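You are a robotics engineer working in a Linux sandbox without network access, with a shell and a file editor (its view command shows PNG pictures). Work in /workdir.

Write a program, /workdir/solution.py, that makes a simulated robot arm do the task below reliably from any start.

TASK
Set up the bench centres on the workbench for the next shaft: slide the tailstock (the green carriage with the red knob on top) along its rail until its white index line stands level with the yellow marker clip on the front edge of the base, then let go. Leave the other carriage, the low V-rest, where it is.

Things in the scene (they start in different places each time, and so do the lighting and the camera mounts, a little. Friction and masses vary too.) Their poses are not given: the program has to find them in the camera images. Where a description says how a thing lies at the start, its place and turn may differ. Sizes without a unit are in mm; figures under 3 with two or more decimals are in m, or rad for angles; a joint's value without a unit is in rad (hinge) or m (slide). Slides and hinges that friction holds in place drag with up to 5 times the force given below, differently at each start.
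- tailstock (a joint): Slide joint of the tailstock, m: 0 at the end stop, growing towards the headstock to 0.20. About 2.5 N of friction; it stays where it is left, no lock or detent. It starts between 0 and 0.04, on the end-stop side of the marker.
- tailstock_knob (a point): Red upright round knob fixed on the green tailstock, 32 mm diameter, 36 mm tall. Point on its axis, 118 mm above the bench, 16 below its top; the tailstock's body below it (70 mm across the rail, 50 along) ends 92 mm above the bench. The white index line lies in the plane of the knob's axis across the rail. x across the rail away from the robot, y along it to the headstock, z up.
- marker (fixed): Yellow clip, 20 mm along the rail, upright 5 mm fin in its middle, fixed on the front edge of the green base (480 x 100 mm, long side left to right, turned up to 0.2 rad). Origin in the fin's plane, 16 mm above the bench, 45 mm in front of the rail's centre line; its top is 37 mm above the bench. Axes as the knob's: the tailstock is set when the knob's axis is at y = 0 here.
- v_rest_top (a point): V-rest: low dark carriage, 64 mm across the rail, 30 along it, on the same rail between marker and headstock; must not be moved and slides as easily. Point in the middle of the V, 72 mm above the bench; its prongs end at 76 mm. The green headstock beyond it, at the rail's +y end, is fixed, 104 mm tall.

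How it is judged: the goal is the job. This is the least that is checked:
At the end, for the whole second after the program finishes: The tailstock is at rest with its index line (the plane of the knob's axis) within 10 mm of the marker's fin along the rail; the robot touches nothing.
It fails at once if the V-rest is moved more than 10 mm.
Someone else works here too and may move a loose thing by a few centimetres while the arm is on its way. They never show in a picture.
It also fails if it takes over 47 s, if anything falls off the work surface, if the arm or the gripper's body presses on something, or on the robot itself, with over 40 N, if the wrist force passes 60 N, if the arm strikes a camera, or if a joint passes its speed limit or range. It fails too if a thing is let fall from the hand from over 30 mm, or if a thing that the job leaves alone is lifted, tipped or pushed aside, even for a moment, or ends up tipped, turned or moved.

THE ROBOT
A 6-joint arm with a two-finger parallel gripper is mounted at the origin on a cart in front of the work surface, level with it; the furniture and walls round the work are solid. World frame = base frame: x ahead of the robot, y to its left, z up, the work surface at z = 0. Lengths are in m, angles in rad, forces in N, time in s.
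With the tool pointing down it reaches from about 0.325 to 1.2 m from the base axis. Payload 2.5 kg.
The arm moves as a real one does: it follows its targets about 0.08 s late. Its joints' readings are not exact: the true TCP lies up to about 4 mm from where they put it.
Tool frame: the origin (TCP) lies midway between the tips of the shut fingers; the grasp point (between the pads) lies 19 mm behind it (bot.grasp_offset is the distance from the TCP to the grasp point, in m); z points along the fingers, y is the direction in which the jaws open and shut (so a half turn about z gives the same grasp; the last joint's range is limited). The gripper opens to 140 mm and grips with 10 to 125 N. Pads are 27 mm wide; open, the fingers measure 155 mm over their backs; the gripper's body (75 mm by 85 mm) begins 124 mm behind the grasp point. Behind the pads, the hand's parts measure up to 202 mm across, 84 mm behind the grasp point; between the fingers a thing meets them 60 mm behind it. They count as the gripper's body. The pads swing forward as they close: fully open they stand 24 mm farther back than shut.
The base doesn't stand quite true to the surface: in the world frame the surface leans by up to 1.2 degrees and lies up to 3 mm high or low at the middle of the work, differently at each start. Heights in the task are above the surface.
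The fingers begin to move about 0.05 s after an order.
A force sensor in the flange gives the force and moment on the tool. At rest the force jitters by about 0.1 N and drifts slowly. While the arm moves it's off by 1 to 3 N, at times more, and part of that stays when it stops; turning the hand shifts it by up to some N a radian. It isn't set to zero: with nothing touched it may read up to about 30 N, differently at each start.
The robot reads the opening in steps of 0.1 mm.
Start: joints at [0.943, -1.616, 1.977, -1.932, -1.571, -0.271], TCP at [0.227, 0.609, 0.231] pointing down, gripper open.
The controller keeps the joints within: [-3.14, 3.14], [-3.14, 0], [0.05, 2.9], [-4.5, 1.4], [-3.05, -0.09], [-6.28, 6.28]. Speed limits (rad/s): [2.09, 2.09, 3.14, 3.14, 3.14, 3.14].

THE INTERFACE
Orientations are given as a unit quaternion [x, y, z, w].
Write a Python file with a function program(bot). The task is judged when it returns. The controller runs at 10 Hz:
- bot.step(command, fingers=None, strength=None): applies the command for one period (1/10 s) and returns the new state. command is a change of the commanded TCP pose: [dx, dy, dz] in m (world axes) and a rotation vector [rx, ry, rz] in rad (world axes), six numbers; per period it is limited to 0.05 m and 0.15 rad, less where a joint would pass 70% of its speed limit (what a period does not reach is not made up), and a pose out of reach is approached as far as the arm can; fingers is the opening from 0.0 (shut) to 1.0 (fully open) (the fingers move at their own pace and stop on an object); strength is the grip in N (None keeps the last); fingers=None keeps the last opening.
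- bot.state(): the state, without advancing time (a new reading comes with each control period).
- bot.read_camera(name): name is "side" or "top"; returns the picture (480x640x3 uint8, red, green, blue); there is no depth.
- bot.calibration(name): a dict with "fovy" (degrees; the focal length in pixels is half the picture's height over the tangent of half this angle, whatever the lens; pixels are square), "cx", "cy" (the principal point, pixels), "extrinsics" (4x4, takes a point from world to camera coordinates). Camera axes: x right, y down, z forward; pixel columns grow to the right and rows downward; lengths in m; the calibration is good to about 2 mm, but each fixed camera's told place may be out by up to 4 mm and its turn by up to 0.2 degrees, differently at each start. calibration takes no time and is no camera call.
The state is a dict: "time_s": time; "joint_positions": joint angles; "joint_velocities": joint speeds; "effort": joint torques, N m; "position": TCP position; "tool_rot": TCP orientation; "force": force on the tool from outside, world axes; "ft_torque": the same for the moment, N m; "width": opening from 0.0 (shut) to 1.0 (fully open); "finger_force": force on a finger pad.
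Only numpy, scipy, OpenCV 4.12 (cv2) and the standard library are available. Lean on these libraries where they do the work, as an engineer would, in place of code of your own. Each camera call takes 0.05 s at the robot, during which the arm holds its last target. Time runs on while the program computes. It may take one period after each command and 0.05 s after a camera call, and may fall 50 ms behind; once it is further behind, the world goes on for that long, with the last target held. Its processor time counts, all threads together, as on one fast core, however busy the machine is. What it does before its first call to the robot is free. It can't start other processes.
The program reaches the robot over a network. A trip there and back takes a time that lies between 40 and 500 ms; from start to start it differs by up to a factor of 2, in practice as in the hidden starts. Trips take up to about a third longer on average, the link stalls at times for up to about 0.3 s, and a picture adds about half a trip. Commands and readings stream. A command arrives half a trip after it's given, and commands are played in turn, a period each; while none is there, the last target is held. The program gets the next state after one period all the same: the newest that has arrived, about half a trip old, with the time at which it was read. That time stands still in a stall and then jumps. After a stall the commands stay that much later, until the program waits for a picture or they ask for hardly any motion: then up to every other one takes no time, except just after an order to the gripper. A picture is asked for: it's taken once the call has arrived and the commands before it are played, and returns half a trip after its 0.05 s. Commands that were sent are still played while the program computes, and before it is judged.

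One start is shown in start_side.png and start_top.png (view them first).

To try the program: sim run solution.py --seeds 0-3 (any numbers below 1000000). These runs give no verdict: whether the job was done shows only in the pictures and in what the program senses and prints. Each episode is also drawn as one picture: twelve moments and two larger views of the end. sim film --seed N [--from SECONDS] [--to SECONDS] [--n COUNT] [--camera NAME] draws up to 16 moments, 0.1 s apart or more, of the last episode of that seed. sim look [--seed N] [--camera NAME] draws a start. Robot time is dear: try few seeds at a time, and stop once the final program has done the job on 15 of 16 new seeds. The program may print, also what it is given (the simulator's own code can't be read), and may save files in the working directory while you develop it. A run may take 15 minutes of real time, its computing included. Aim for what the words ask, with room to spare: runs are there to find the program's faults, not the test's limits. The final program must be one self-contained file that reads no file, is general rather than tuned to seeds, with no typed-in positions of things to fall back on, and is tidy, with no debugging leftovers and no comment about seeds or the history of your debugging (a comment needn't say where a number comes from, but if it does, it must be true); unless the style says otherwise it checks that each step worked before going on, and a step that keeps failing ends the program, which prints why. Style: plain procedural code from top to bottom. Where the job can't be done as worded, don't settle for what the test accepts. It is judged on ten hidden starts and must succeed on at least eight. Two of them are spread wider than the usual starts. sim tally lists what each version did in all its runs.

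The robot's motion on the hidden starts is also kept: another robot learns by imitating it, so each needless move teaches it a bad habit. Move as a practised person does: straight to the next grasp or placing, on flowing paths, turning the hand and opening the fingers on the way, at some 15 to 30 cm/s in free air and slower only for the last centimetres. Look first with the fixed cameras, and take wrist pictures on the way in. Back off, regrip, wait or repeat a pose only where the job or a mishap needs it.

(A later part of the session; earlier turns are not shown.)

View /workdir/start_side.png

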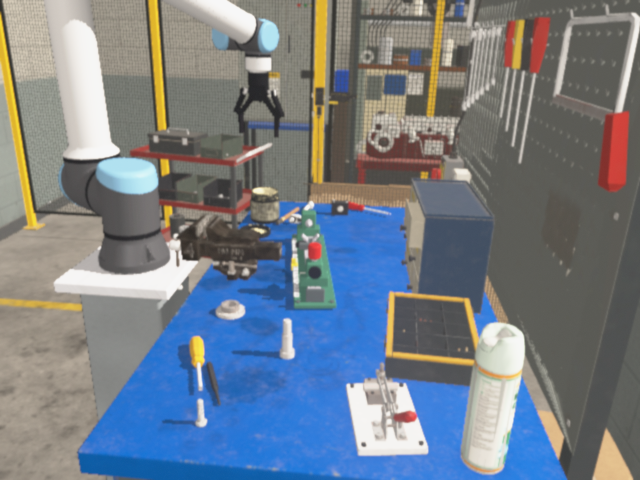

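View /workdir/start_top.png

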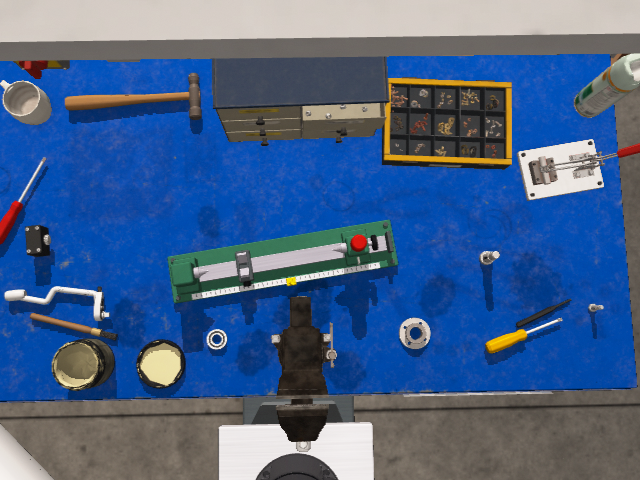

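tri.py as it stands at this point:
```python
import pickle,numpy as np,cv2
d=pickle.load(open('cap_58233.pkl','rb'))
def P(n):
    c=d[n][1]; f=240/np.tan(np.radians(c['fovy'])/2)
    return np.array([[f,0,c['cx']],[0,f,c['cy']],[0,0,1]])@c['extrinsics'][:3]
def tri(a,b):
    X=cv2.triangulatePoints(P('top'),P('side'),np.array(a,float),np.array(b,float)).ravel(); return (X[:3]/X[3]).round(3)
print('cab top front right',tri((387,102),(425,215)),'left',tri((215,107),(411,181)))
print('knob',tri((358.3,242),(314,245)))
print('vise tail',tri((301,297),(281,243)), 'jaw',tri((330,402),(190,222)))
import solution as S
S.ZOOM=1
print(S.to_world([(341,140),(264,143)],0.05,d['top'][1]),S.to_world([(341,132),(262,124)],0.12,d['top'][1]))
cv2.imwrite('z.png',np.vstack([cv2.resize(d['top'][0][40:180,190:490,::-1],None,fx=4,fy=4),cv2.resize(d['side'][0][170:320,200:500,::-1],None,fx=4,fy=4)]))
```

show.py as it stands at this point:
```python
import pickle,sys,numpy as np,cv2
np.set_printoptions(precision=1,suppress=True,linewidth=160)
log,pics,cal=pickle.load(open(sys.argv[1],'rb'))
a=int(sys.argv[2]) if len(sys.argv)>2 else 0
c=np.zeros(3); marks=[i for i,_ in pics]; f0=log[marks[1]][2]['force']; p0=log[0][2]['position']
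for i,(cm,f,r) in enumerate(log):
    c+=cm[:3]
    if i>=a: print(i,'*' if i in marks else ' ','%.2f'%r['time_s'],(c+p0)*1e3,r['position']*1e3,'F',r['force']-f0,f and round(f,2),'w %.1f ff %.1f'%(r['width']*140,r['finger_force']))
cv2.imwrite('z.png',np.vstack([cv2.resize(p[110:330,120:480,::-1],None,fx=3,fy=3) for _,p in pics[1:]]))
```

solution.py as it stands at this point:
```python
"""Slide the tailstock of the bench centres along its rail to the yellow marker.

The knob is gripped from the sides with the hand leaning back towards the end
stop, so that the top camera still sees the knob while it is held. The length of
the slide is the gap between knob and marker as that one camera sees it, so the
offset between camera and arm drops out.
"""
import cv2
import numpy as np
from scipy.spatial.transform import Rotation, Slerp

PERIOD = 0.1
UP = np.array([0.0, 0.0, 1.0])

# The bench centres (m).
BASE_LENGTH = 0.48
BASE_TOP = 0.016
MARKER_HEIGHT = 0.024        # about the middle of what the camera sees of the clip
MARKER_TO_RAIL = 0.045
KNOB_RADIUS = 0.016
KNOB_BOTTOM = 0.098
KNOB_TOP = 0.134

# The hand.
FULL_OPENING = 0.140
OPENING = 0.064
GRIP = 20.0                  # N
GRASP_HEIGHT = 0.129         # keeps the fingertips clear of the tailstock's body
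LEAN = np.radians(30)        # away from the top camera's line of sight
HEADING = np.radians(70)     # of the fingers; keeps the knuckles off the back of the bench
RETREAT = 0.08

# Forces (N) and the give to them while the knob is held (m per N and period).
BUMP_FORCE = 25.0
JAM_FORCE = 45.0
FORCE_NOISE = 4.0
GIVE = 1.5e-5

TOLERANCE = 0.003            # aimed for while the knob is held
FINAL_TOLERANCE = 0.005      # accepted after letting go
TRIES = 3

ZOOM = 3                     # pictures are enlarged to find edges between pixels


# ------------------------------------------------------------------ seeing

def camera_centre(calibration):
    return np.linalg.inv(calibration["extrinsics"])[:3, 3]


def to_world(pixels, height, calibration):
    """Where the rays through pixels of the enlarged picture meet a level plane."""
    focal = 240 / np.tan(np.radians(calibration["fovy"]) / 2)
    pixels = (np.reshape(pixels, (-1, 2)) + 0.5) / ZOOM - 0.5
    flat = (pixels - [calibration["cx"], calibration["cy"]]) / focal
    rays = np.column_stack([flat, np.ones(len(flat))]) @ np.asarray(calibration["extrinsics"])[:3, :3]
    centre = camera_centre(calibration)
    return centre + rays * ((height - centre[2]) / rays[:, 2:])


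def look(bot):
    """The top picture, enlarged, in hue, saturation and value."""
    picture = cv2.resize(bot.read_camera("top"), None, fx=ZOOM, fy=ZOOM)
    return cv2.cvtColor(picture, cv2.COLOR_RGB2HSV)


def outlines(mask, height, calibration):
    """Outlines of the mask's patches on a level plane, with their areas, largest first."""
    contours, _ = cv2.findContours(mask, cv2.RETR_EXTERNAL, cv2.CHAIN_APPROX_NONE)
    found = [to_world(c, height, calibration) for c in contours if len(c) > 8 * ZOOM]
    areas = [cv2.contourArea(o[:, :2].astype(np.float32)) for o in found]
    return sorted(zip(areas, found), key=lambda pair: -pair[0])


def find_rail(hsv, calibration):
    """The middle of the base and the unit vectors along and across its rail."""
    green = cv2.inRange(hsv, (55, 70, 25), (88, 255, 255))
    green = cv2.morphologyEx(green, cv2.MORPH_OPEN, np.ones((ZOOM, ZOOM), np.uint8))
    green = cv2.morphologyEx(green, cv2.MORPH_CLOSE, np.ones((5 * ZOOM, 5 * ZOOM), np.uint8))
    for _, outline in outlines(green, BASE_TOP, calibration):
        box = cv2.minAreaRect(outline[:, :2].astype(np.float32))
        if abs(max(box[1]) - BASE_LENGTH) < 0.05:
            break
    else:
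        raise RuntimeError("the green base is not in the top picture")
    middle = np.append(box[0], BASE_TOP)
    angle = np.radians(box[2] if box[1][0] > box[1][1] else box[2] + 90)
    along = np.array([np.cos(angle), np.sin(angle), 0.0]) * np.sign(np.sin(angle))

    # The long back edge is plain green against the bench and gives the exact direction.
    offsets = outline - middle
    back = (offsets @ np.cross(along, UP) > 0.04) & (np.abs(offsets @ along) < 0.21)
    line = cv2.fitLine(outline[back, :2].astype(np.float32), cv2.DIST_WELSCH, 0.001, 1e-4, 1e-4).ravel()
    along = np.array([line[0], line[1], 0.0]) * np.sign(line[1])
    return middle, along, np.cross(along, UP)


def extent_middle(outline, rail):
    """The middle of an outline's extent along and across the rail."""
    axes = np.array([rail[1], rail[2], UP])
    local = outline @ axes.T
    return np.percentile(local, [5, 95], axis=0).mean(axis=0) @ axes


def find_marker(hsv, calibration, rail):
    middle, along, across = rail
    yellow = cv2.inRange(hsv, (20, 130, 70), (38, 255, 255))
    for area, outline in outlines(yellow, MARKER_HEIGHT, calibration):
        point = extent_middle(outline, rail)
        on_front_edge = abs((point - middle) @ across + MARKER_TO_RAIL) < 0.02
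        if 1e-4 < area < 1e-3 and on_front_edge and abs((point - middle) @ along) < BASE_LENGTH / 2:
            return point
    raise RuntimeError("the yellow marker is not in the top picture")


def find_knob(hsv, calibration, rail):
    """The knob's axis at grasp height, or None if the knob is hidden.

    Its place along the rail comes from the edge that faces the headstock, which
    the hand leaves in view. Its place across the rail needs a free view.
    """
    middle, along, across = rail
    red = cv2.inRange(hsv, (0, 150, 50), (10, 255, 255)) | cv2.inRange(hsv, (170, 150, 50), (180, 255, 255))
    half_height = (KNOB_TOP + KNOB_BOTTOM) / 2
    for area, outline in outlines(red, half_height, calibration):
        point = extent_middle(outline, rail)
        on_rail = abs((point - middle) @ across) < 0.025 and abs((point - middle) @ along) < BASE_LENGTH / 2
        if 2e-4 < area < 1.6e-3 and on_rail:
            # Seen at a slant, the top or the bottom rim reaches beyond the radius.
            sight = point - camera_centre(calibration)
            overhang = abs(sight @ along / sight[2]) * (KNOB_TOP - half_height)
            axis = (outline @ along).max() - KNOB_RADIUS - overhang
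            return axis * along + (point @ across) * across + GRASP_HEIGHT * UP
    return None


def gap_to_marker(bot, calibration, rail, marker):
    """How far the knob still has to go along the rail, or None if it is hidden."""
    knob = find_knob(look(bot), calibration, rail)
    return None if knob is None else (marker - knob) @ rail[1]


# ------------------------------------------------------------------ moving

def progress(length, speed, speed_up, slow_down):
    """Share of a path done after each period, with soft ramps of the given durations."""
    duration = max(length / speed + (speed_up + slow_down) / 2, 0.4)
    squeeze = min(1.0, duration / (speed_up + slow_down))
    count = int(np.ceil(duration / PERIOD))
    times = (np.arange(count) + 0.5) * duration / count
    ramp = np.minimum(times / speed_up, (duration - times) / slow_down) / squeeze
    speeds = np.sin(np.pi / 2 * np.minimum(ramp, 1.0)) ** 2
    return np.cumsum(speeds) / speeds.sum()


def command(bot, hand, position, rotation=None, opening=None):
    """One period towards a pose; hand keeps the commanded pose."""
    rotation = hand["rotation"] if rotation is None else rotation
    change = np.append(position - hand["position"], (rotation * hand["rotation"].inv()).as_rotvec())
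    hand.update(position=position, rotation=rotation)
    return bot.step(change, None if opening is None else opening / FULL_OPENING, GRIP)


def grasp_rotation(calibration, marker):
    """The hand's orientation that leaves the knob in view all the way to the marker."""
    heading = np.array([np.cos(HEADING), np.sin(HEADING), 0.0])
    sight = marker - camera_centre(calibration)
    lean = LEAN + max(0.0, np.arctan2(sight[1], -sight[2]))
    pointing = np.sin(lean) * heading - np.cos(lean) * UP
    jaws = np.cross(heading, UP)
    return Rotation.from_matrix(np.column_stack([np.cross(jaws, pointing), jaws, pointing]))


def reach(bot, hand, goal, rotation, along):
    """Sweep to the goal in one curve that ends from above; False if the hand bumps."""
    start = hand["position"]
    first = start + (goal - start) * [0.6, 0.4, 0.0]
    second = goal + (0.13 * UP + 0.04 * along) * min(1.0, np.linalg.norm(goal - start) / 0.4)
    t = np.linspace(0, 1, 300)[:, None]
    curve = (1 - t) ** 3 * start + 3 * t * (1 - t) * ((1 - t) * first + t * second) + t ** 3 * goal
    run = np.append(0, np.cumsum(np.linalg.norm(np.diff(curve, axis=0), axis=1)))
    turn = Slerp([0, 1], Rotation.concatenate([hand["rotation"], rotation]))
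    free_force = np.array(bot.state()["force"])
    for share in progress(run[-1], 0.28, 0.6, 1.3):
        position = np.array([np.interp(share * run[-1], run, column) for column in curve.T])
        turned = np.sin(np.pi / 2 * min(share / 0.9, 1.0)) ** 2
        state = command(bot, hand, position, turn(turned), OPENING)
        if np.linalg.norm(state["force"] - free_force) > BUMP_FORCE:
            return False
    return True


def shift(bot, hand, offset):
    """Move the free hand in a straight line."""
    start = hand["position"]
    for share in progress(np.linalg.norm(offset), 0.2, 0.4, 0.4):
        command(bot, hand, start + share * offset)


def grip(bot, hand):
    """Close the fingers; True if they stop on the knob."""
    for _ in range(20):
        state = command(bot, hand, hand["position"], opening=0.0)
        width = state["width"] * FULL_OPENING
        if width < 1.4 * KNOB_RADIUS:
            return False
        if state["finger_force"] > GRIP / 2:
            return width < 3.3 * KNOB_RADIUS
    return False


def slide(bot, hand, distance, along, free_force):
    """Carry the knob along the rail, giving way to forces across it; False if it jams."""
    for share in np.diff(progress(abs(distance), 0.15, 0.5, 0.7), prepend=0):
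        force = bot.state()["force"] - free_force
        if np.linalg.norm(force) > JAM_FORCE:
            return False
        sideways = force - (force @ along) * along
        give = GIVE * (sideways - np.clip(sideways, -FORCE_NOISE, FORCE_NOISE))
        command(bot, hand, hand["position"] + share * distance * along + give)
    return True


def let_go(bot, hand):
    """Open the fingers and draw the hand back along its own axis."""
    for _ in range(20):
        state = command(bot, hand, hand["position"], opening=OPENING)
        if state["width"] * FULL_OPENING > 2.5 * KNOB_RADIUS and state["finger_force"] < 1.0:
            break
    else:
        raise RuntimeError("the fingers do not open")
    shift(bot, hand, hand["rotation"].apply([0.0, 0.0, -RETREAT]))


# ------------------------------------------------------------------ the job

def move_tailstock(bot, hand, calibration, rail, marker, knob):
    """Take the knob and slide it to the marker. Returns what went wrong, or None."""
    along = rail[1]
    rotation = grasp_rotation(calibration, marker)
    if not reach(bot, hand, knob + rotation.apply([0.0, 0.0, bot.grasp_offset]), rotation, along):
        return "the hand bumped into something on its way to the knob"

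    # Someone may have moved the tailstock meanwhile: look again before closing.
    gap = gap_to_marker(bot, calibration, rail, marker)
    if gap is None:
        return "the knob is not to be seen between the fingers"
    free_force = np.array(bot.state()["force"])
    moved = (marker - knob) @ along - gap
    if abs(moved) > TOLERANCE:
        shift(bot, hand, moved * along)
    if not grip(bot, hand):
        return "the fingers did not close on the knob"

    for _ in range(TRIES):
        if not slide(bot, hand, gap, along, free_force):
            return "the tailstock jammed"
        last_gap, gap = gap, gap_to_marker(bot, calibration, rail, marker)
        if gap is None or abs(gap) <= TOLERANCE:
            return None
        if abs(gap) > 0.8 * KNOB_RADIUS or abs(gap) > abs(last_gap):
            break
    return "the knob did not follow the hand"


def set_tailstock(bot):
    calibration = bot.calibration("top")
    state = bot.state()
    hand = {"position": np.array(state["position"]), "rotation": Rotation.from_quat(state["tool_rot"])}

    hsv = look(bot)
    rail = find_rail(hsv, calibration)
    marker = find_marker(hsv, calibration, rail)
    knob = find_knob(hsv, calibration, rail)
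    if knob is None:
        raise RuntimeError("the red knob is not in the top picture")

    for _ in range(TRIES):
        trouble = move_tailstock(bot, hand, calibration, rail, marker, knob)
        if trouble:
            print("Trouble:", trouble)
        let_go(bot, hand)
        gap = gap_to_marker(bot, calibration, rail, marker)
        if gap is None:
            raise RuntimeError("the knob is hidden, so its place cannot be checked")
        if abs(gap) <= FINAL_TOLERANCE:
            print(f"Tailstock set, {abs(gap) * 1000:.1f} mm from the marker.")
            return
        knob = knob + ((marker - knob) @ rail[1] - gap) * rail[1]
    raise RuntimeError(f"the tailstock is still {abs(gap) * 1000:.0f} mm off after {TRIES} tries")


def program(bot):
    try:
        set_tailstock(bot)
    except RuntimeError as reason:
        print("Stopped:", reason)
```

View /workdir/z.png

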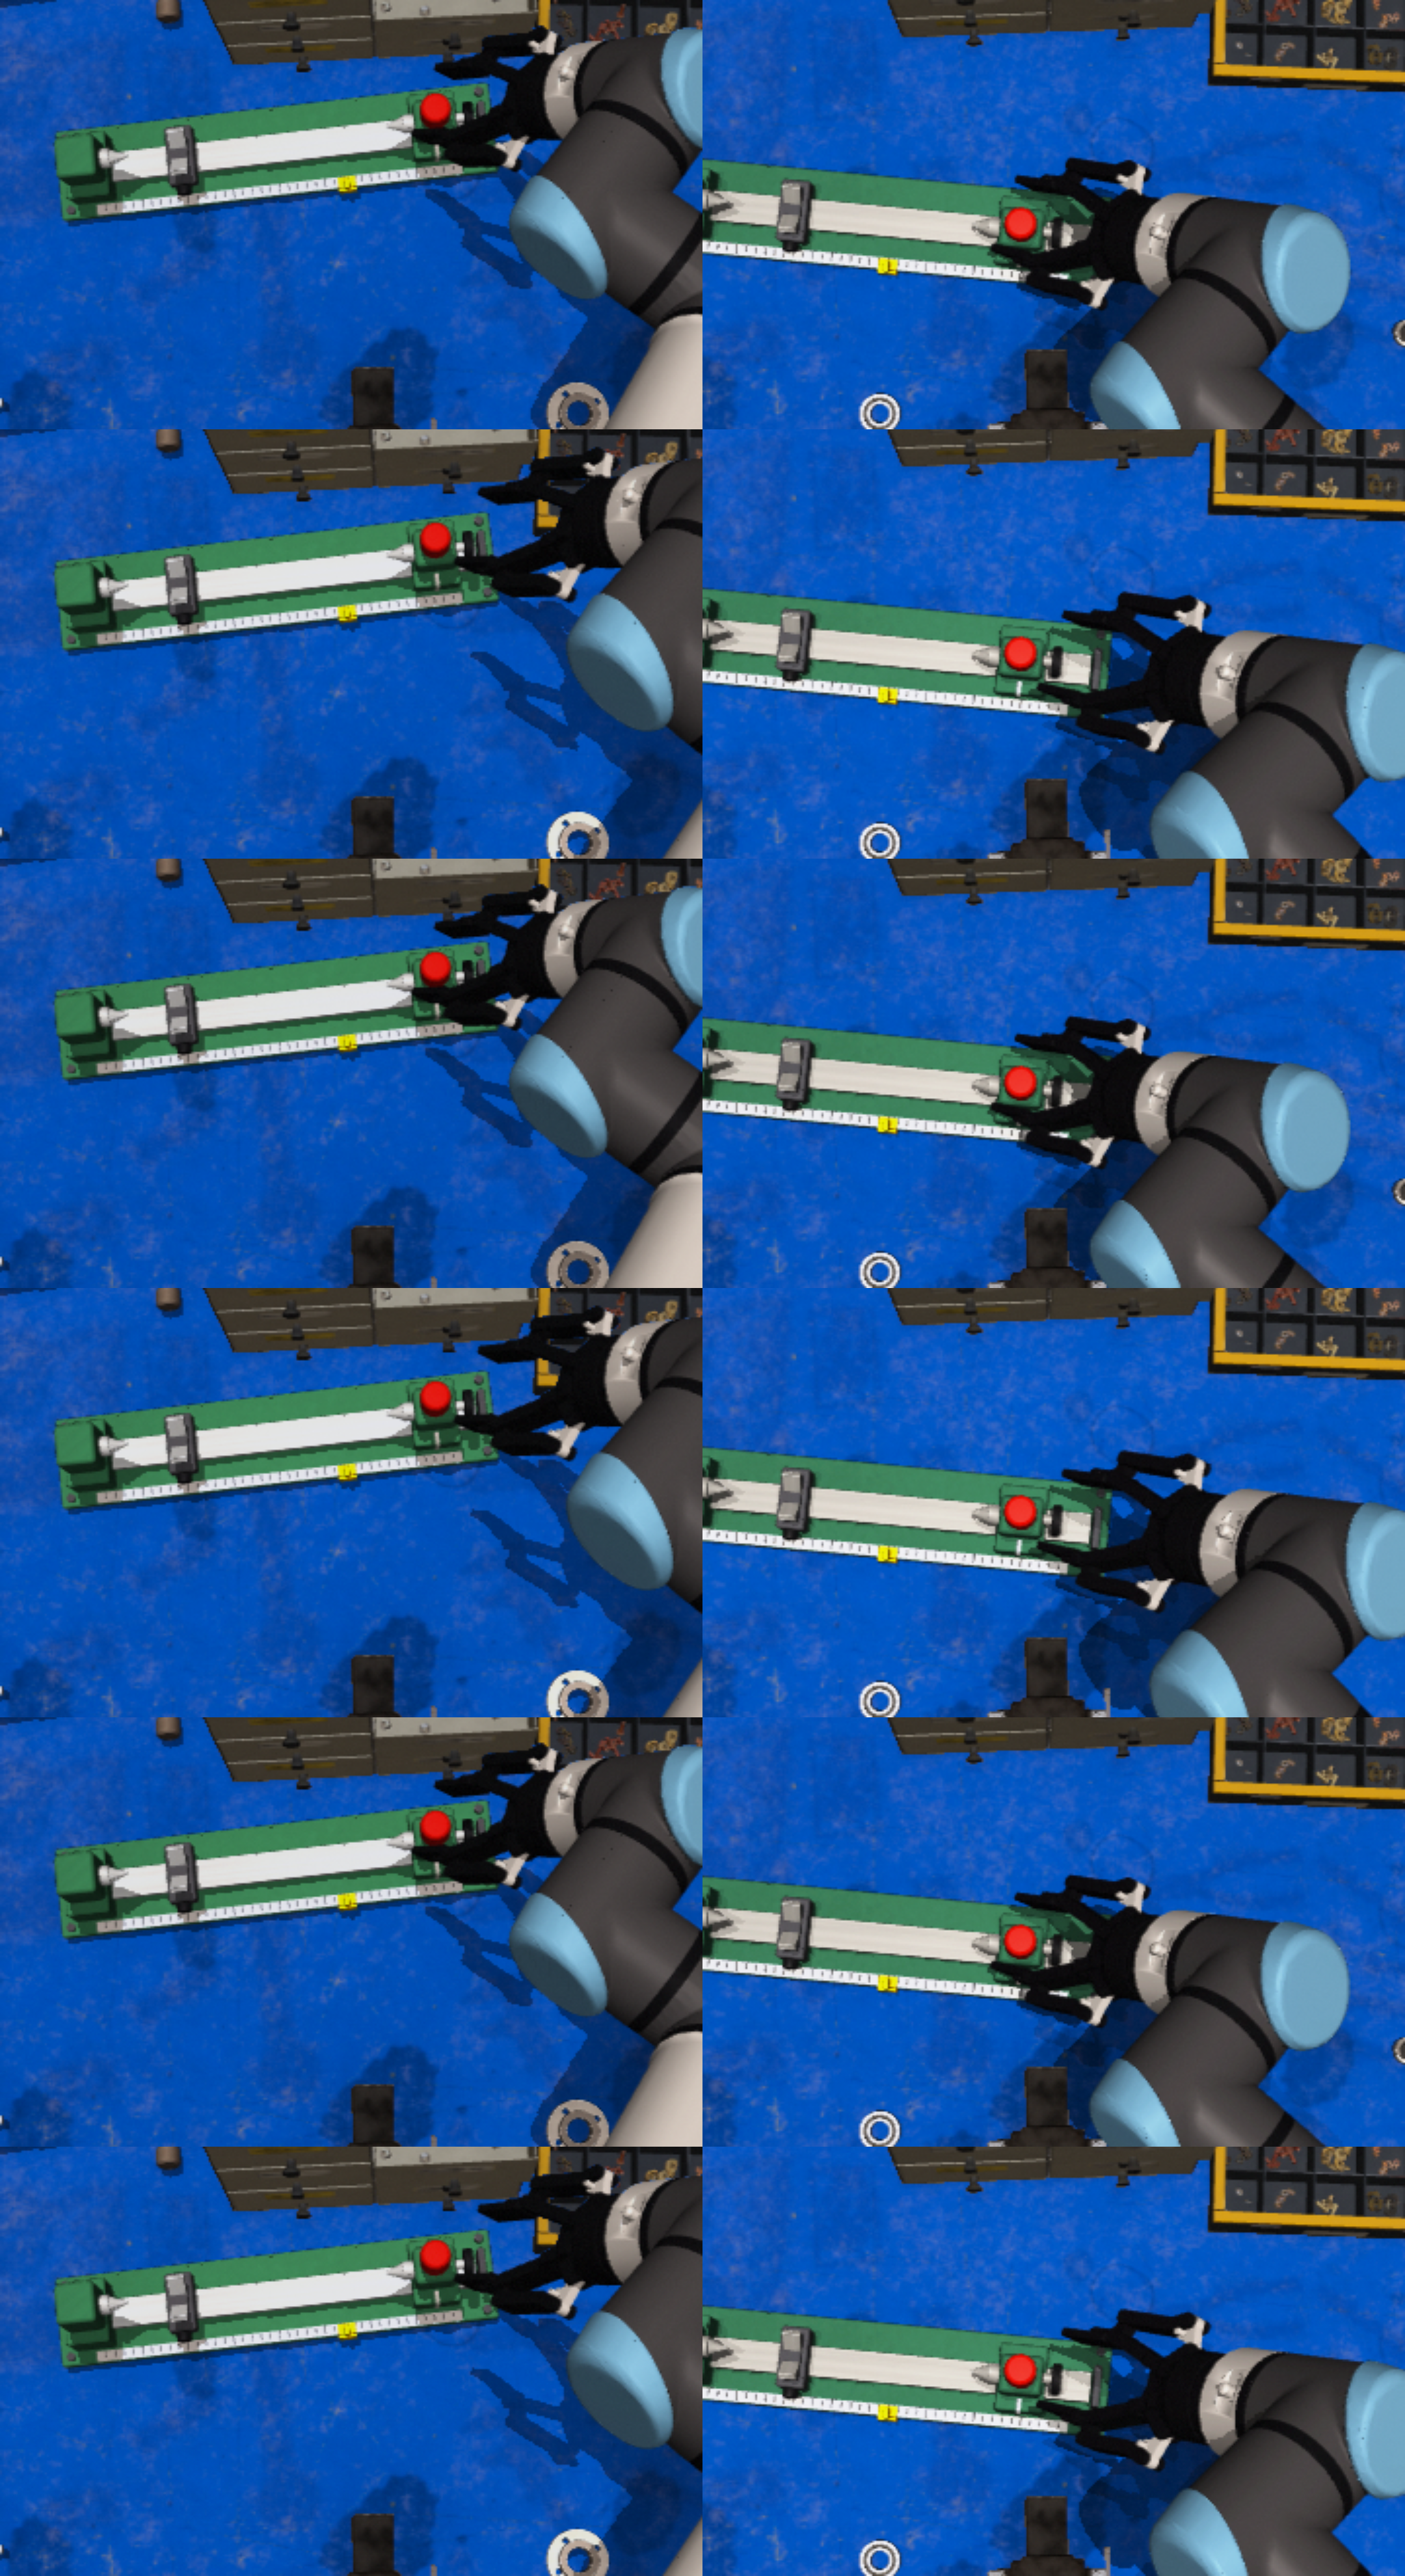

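```bash
cd /workdir; python3 - <<'E'
s=open('solution.py').read()
s=s.replace('''GRIP = 20.0                  # N
''','')
s=s.replace('''# Forces (N) and the give to them while the knob is held (m per N and period).
BUMP_FORCE = 25.0
JAM_FORCE = 45.0
FORCE_NOISE = 4.0
GIVE = 1.5e-5
''','''# Forces (N).
SOFT_GRIP = 10.0             # until the hand is centred on the knob
FIRM_GRIP = 20.0
FORCE_NOISE = 3.0
ONE_SIDED_FORCE = 8.0
BUMP_FORCE = 25.0
JAM_FORCE = 45.0
FINGER_GIVE = 3e-5           # m per N
''')
s=s.replace('rotation=None, opening=None):','rotation=None, opening=None, strength=None):').replace('FULL_OPENING, GRIP)','FULL_OPENING, strength)')
a=s.index('def grip('); b=s.index('def let_go')
s=s[:a]+'''def give_way(hand, state, free_force, along):
    """A step across the rail towards the place where the held knob would not strain the hand.

    That place is worked out from the position read together with the force, so
    late readings do not make the hand overshoot.
    """
    force = state["force"] - free_force
    strain = force - np.clip(force, -FORCE_NOISE, FORCE_NOISE)
    offset = state["position"] + FINGER_GIVE * strain - hand["position"]
    jaws = hand["rotation"].apply([0.0, 1.0, 0.0])
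    if abs(force @ jaws) > ONE_SIDED_FORCE:
        # With only one finger on the knob, the spare opening tells how far off the hand is.
        spare = max(0.0, state["width"] * FULL_OPENING / 2 - KNOB_RADIUS)
        offset = offset + np.sign(force @ jaws) * spare * jaws
    return 0.6 * (offset - (offset @ along) * along)


def grip(bot, hand, along, free_force):
    """Close softly and centre the hand; True once both fingers are on the knob."""
    jaws = hand["rotation"].apply([0.0, 1.0, 0.0])
    position = hand["position"]
    for _ in range(35):
        state = command(bot, hand, position, opening=0.0, strength=SOFT_GRIP)
        half_width = state["width"] * FULL_OPENING / 2
        if half_width < 0.7 * KNOB_RADIUS:
            return False
        if state["finger_force"] > SOFT_GRIP / 2:
            if half_width < KNOB_RADIUS + 0.001 and abs((state["force"] - free_force) @ jaws) < ONE_SIDED_FORCE:
                return True
            position = position + give_way(hand, state, free_force, along)
    return False


def slide(bot, hand, distance, along, free_force):
    """Carry the knob along the rail, giving way to forces across it; False if it jams."""
    state = bot.state()
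    for share in np.diff(progress(abs(distance), 0.15, 0.5, 0.7), prepend=0):
        step = share * distance * along + give_way(hand, state, free_force, along)
        state = command(bot, hand, hand["position"] + step, strength=FIRM_GRIP)
        if np.linalg.norm(state["force"] - free_force) > JAM_FORCE:
            return False
    return True


'''+s[b:]
s=s.replace('grip(bot, hand):','grip(bot, hand, along, free_force):')
open('solution.py','w').write(s)
E
cat >> tri.py <<'E'
print('pull',tri((361,132),(406,248.7)))
E
python3 tri.py | tail -1
cat solution.py wrap.txt > dev.py; sim run dev.py --seeds 107; python3 show.py $(ls -t log/*|head -1) 39; cp z.png z1.png;  sim run dev.py --seeds 7; python3 show.py $(ls -t log/*|head -1) 33; python3 -c "
import cv2,numpy as np
cv2.imwrite('z.png',np.hstack([cv2.imread('z1.png')[:1980],cv2.imread('z.png')[:1980]]))"
```

View /workdir/z.png

```text
pull [ 0.745 -0.111  0.105]
seed 107: ran (10.22 s)
  peaks (forces smoothed over 0.04 s; joint_speed as a share of its limit): {'wrist_N': 25.42, 'joint_speed': 0.36}
  printed:
    Tailstock set, 1.4 mm from the marker.
    log/40096.pkl
seed 107 drawn, picture: /workdir/pics/film_5_107.png
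1 run
39   4.20 [673.8 -78.  113.1] [673.1 -74.4 122.5] F [-0.1 -0.4 -0.9] 0.46 w 64.0 ff 0.0
40   4.30 [673.8 -78.1 113. ] [673.6 -76.4 117.6] F [ 0.3 -0.3 -0.3] 0.46 w 64.0 ff 0.0
41 * 4.79 [673.8 -78.1 113. ] [673.8 -78.1 113. ] F [0. 0. 0.] 0.0 w 64.0 ff 0.0
42   4.89 [673.8 -78.1 113. ] [673.8 -78.1 113. ] F [-0.  -0.4  0.2] 0.0 w 64.0 ff 0.0
43   4.97 [673.8 -78.1 113. ] [673.8 -78.  113. ] F [ 0.2 -0.2 -0.2] 0.0 w 45.9 ff 0.0
44   5.08 [673.8 -78.1 113. ] [673.3 -77.9 113. ] F [-18.2  -1.   16.2] 0.0 w 40.7 ff 8.7
45   5.17 [670.9 -78.3 113.2] [673.2 -77.9 113. ] F [-18.3  -0.7  16.3] 0.0 w 40.5 ff 8.7
46   5.28 [669.7 -78.5 113.4] [673.1 -77.9 113. ] F [-17.5  -0.3  16. ] 0.0 w 40.4 ff 8.7
47   5.38 [669.2 -78.5 113.4] [671.  -77.7 113.2] F [-16.3   6.2  17.2] 0.0 w 36.3 ff 9.0
48   5.47 [668.9 -78.5 113.5] [669.6 -77.7 113.4] F [-16.7   6.5  17.6] 0.0 w 33.1 ff 9.1
49   5.58 [668.8 -78.5 113.7] [668.8 -77.7 113.5] F [-16.7   5.9  17.5] 0.0 w 31.2 ff 9.2
50   5.68 [668.6 -78.6 113.8] [668.5 -77.8 113.5] F [-9.5  6.5 11.2] 0.0 w 31.0 ff 9.5
51   5.78 [668.5 -78.6 113.8] [668.4 -77.8 113.6] F [-5.8  6.6  6.4] 0.0 w 31.0 ff 9.7
52   5.88 [668.4 -78.2 113.7] [668.3 -77.8 113.6] F [-1.4  7.3  2.3] None w 30.9 ff 9.9
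53   5.97 [668.1 -75.4 113.7] [668.3 -77.9 113.7] F [-2.3  5.9  3.2] None w 29.9 ff 24.7
54   6.08 [667.4 -68.4 113.7] [668.3 -77.7 113.7] F [-1.1  3.9  3.8] None w 29.9 ff 24.9
55   6.18 [666.3 -57.1 113.7] [668.2 -76.8 113.8] F [ -3.8 -10.3   2.3] None w 29.9 ff 25.4
56   6.28 [665.  -43.1 113.7] [667.7 -71.5 113.7] F [-3.9 -9.9  0.9] None w 29.9 ff 25.2
57   6.39 [663.5 -28.5 113.7] [666.7 -60.9 113.7] F [ -2.1 -10.2  -1.2] None w 29.9 ff 25.1
58   6.48 [662.2 -14.3 113.7] [665.4 -48.8 113.6] F [  0.3 -10.1  -4.2] None w 29.9 ff 24.8
59   6.59 [660.9  -1.6 113.6] [663.9 -33.2 113.5] F [ 2.5 -8.8 -7.1] None w 29.9 ff 24.6
60   6.69 [659.9   8.6 113.4] [662.5 -18.8 113.4] F [ 3.2 -7.8 -9. ] None w 29.9 ff 24.5
61   6.78 [659.2  15.6 113.3] [661.3  -6.8 113.3] F [ 4.9 -7.4 -7.7] None w 29.9 ff 24.5
62   6.86 [658.8  19.5 113.2] [660.5   1.7 113.3] F [ 5.2 -8.  -7.2] None w 29.9 ff 24.5
63   6.98 [658.7  21.  113.2] [659.5  12.4 113.2] F [ 4.4 -8.  -6.7] None w 29.9 ff 24.6
64   7.08 [658.7  21.2 113.1] [659.1  17.1 113.1] F [ 2.9 -7.3 -5.1] None w 29.9 ff 24.7
65 * 7.47 [658.7  21.2 113.1] [658.8  20.6 113. ] F [ 0.9 -7.9 -2. ] 0.46 w 29.9 ff 25.0
66   7.56 [658.7  21.2 113.1] [658.8  20.6 113. ] F [ 0.6 -8.  -2. ] 0.46 w 29.9 ff 25.0
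67   7.67 [658.7  21.2 113.1] [658.7  21.1 113.1] F [ 0.3 -0.5  0. ] 0.46 w 48.1 ff 0.0
68   7.76 [658.6  20.9 113.5] [658.7  21.2 113.1] F [ 0.4 -0.7  0. ] None w 63.9 ff 0.0
69   7.87 [657.8  18.7 117.3] [658.7  21.2 113.1] F [ 0.5 -0.5  0. ] None w 64.0 ff 0.0
70   7.97 [655.9  13.6 126.2] [658.5  20.9 113.5] F [ 0.7 -0.1 -0.6] None w 64.0 ff 0.0
71   8.08 [653.1   5.8 139.5] [657.7  19.1 116.7] F [-0.2  0.7 -1.7] None w 64.0 ff 0.0
72   8.18 [649.9  -3.  154.6] [656.   14.5 124.5] F [ 0.8 -0.7 -1.8] None w 64.0 ff 0.0
73   8.26 [647.  -10.8 168. ] [654.1   9.3 133.5] F [-0.6 -0.2 -1. ] None w 64.0 ff 0.0
74   8.38 [645.2 -15.9 176.8] [650.5  -1.3 151.6] F [ 0.3 -1.1 -0.4] None w 64.0 ff 0.0
75   8.47 [644.4 -18.2 180.6] [648.   -8.7 164.3] F [ 0.7 -1.3  1.7] None w 64.0 ff 0.0
76   8.57 [644.3 -18.4 181.1] [645.9 -14.6 174.4] F [ 0.  -1.3  0.8] None w 64.0 ff 0.0
seed 7: ran (10.12 s)
  peaks (forces smoothed over 0.04 s; joint_speed as a share of its limit): {'wrist_N': 31.39, 'joint_speed': 0.49}
  printed:
    Tailstock set, 0.4 mm from the marker.
    log/63003.pkl
seed 7 drawn, picture: /workdir/pics/film_6_7.png
1 run
33   3.62 [538.6  17.4 114.2] [538.5  22.  125.9] F [-0.   0.4 -0.7] 0.46 w 64.0 ff 0.0
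34   3.72 [538.6  17.4 114.1] [538.6  19.7 120.4] F [ 0.3 -0.2 -0.4] 0.46 w 64.0 ff 0.0
35 * 4.25 [538.6  17.4 114.1] [538.5  17.4 114.1] F [0. 0. 0.] 0.0 w 64.0 ff 0.0
36   4.33 [538.6  17.4 114.1] [538.5  17.4 114.1] F [ 0.2  0.1 -0. ] 0.0 w 64.0 ff 0.0
37   4.46 [538.6  17.4 114.1] [538.5  17.4 114.1] F [ 0.2  0.1 -0.2] 0.0 w 50.0 ff 0.0
38   4.56 [538.6  17.4 114.1] [538.   17.6 114. ] F [-19.4  -1.3  16.1] 0.0 w 38.4 ff 8.8
39   4.64 [536.   17.7 114.3] [537.9  17.7 113.9] F [-19.1  -1.2  16. ] 0.0 w 38.2 ff 8.8
40   4.75 [535.   17.8 114.3] [537.8  17.7 113.9] F [-18.8  -1.3  16. ] 0.0 w 38.2 ff 8.8
41   4.85 [534.6  17.8 114.3] [537.2  17.8 114. ] F [-17.8   1.1  16. ] 0.0 w 37.1 ff 8.8
42   4.92 [534.5  17.9 114.3] [535.7  18.1 114.1] F [-18.    2.3  17.5] 0.0 w 34.0 ff 9.0
43   5.05 [534.4  17.9 114.4] [534.4  18.4 114.2] F [-17.3   4.9  18.1] 0.0 w 31.1 ff 9.1
44   5.14 [534.1  17.9 114.6] [534.2  18.5 114.3] F [-8.8  6.1 10.9] 0.0 w 30.9 ff 9.5
45   5.25 [534.   17.9 114.5] [534.1  18.5 114.3] F [-5.   5.7  6.6] 0.0 w 30.9 ff 9.7
46   5.35 [534.   18.2 114.5] [534.   18.4 114.3] F [-1.2  5.2  1.2] None w 30.8 ff 9.9
47   5.46 [534.3  21.  114.4] [533.9  18.4 114.4] F [ 4.1  5.  -3.8] None w 30.8 ff 10.1
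48   5.55 [535.   27.6 114.4] [533.9  18.3 114.4] F [1.2 3.1 0. ] None w 29.9 ff 24.7
49   5.65 [536.1  38.5 114.4] [534.   18.8 114.4] F [-6.  -6.   4.7] None w 29.9 ff 25.5
50   5.75 [537.6  52.1 114.5] [534.4  22.  114.4] F [-8.6 -5.9  8.4] None w 29.9 ff 25.8
51   5.83 [539.2  66.4 114.5] [535.   27.7 114.5] F [-11.4  -6.9  11.4] None w 29.9 ff 26.1
52   5.96 [540.7  80.7 114.7] [536.6  41.4 114.6] F [-15.   -5.9  17. ] None w 29.9 ff 26.6
53   6.06 [542.2  95.  114.9] [538.1  55.1 114.8] F [-17.2  -4.5  20.8] None w 29.9 ff 27.0
54   6.14 [543.8 109.3 115.2] [539.4  67.  115. ] F [-19.3  -5.   23.8] None w 29.9 ff 27.2
55   6.26 [545.2 123.2 115.4] [541.2  83.8 115.2] F [-18.6  -4.   25.6] None w 29.9 ff 27.2
56   6.34 [546.6 135.4 115.7] [542.5  95.7 115.4] F [-17.7  -4.3  23.6] None w 29.9 ff 27.1
57   6.46 [547.6 145.1 115.9] [544.3 112.3 115.7] F [-15.2  -5.1  20.3] None w 29.9 ff 26.9
58   6.55 [548.3 151.8 116.1] [545.6 124.7 115.9] F [-13.1  -4.7  17.8] None w 29.9 ff 26.6
59   6.65 [548.7 155.6 116.2] [546.8 136.5 116.1] F [-9.6 -4.6 15.4] None w 29.9 ff 26.3
60   6.75 [548.9 157.  116.4] [547.8 145.7 116.2] F [-9.2 -5.6 12.2] None w 29.9 ff 26.1
61   6.86 [548.9 157.2 116.5] [548.5 152.4 116.4] F [-6.3 -4.9 10.1] None w 29.9 ff 25.9
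62 * 7.29 [548.9 157.2 116.5] [549.  156.9 116.5] F [-3.3 -5.2  3.7] 0.46 w 29.9 ff 25.4
63   7.39 [548.9 157.2 116.5] [549.  156.9 116.5] F [-3.2 -5.4  3.7] 0.46 w 29.9 ff 25.4
64   7.49 [548.9 157.2 116.5] [548.9 157.1 116.5] F [ 0.3 -0.2 -0.1] 0.46 w 41.9 ff 0.0
65   7.60 [548.8 156.9 116.9] [548.9 157.2 116.5] F [-0.  -0.1 -0. ] None w 63.6 ff 0.0
66   7.69 [547.9 154.3 120.4] [548.9 157.2 116.5] F [-0.   0.  -0.3] None w 64.0 ff 0.0
67   7.80 [545.7 148.3 128.6] [548.8 157.  116.6] F [ 0.3 -0.2  0.3] None w 64.0 ff 0.0
68   7.90 [542.4 139.3 141.1] [548.3 155.8 118.3] F [ 0.1  0.3 -0.8] None w 64.0 ff 0.0
69   8.00 [538.7 129.  155.1] [546.7 151.9 123.6] F [-0.1 -0.1 -0. ] None w 64.0 ff 0.0
70   8.08 [535.4 120.  167.5] [544.7 146.1 131.5] F [-0.2  0.9 -0.4] None w 64.0 ff 0.0
71   8.19 [533.2 114.  175.8] [541.2 136.  145.4] F [-0.2  0.6 -0.8] None w 64.0 ff 0.0
72   8.30 [532.3 111.5 179.3] [537.6 125.4 159.9] F [ 0.1 -0.2 -0.4] None w 64.0 ff 0.0
73   8.39 [532.2 111.1 179.7] [535.  118.2 170. ] F [-0.7  0.4 -0.8] None w 64.0 ff 0.0
```

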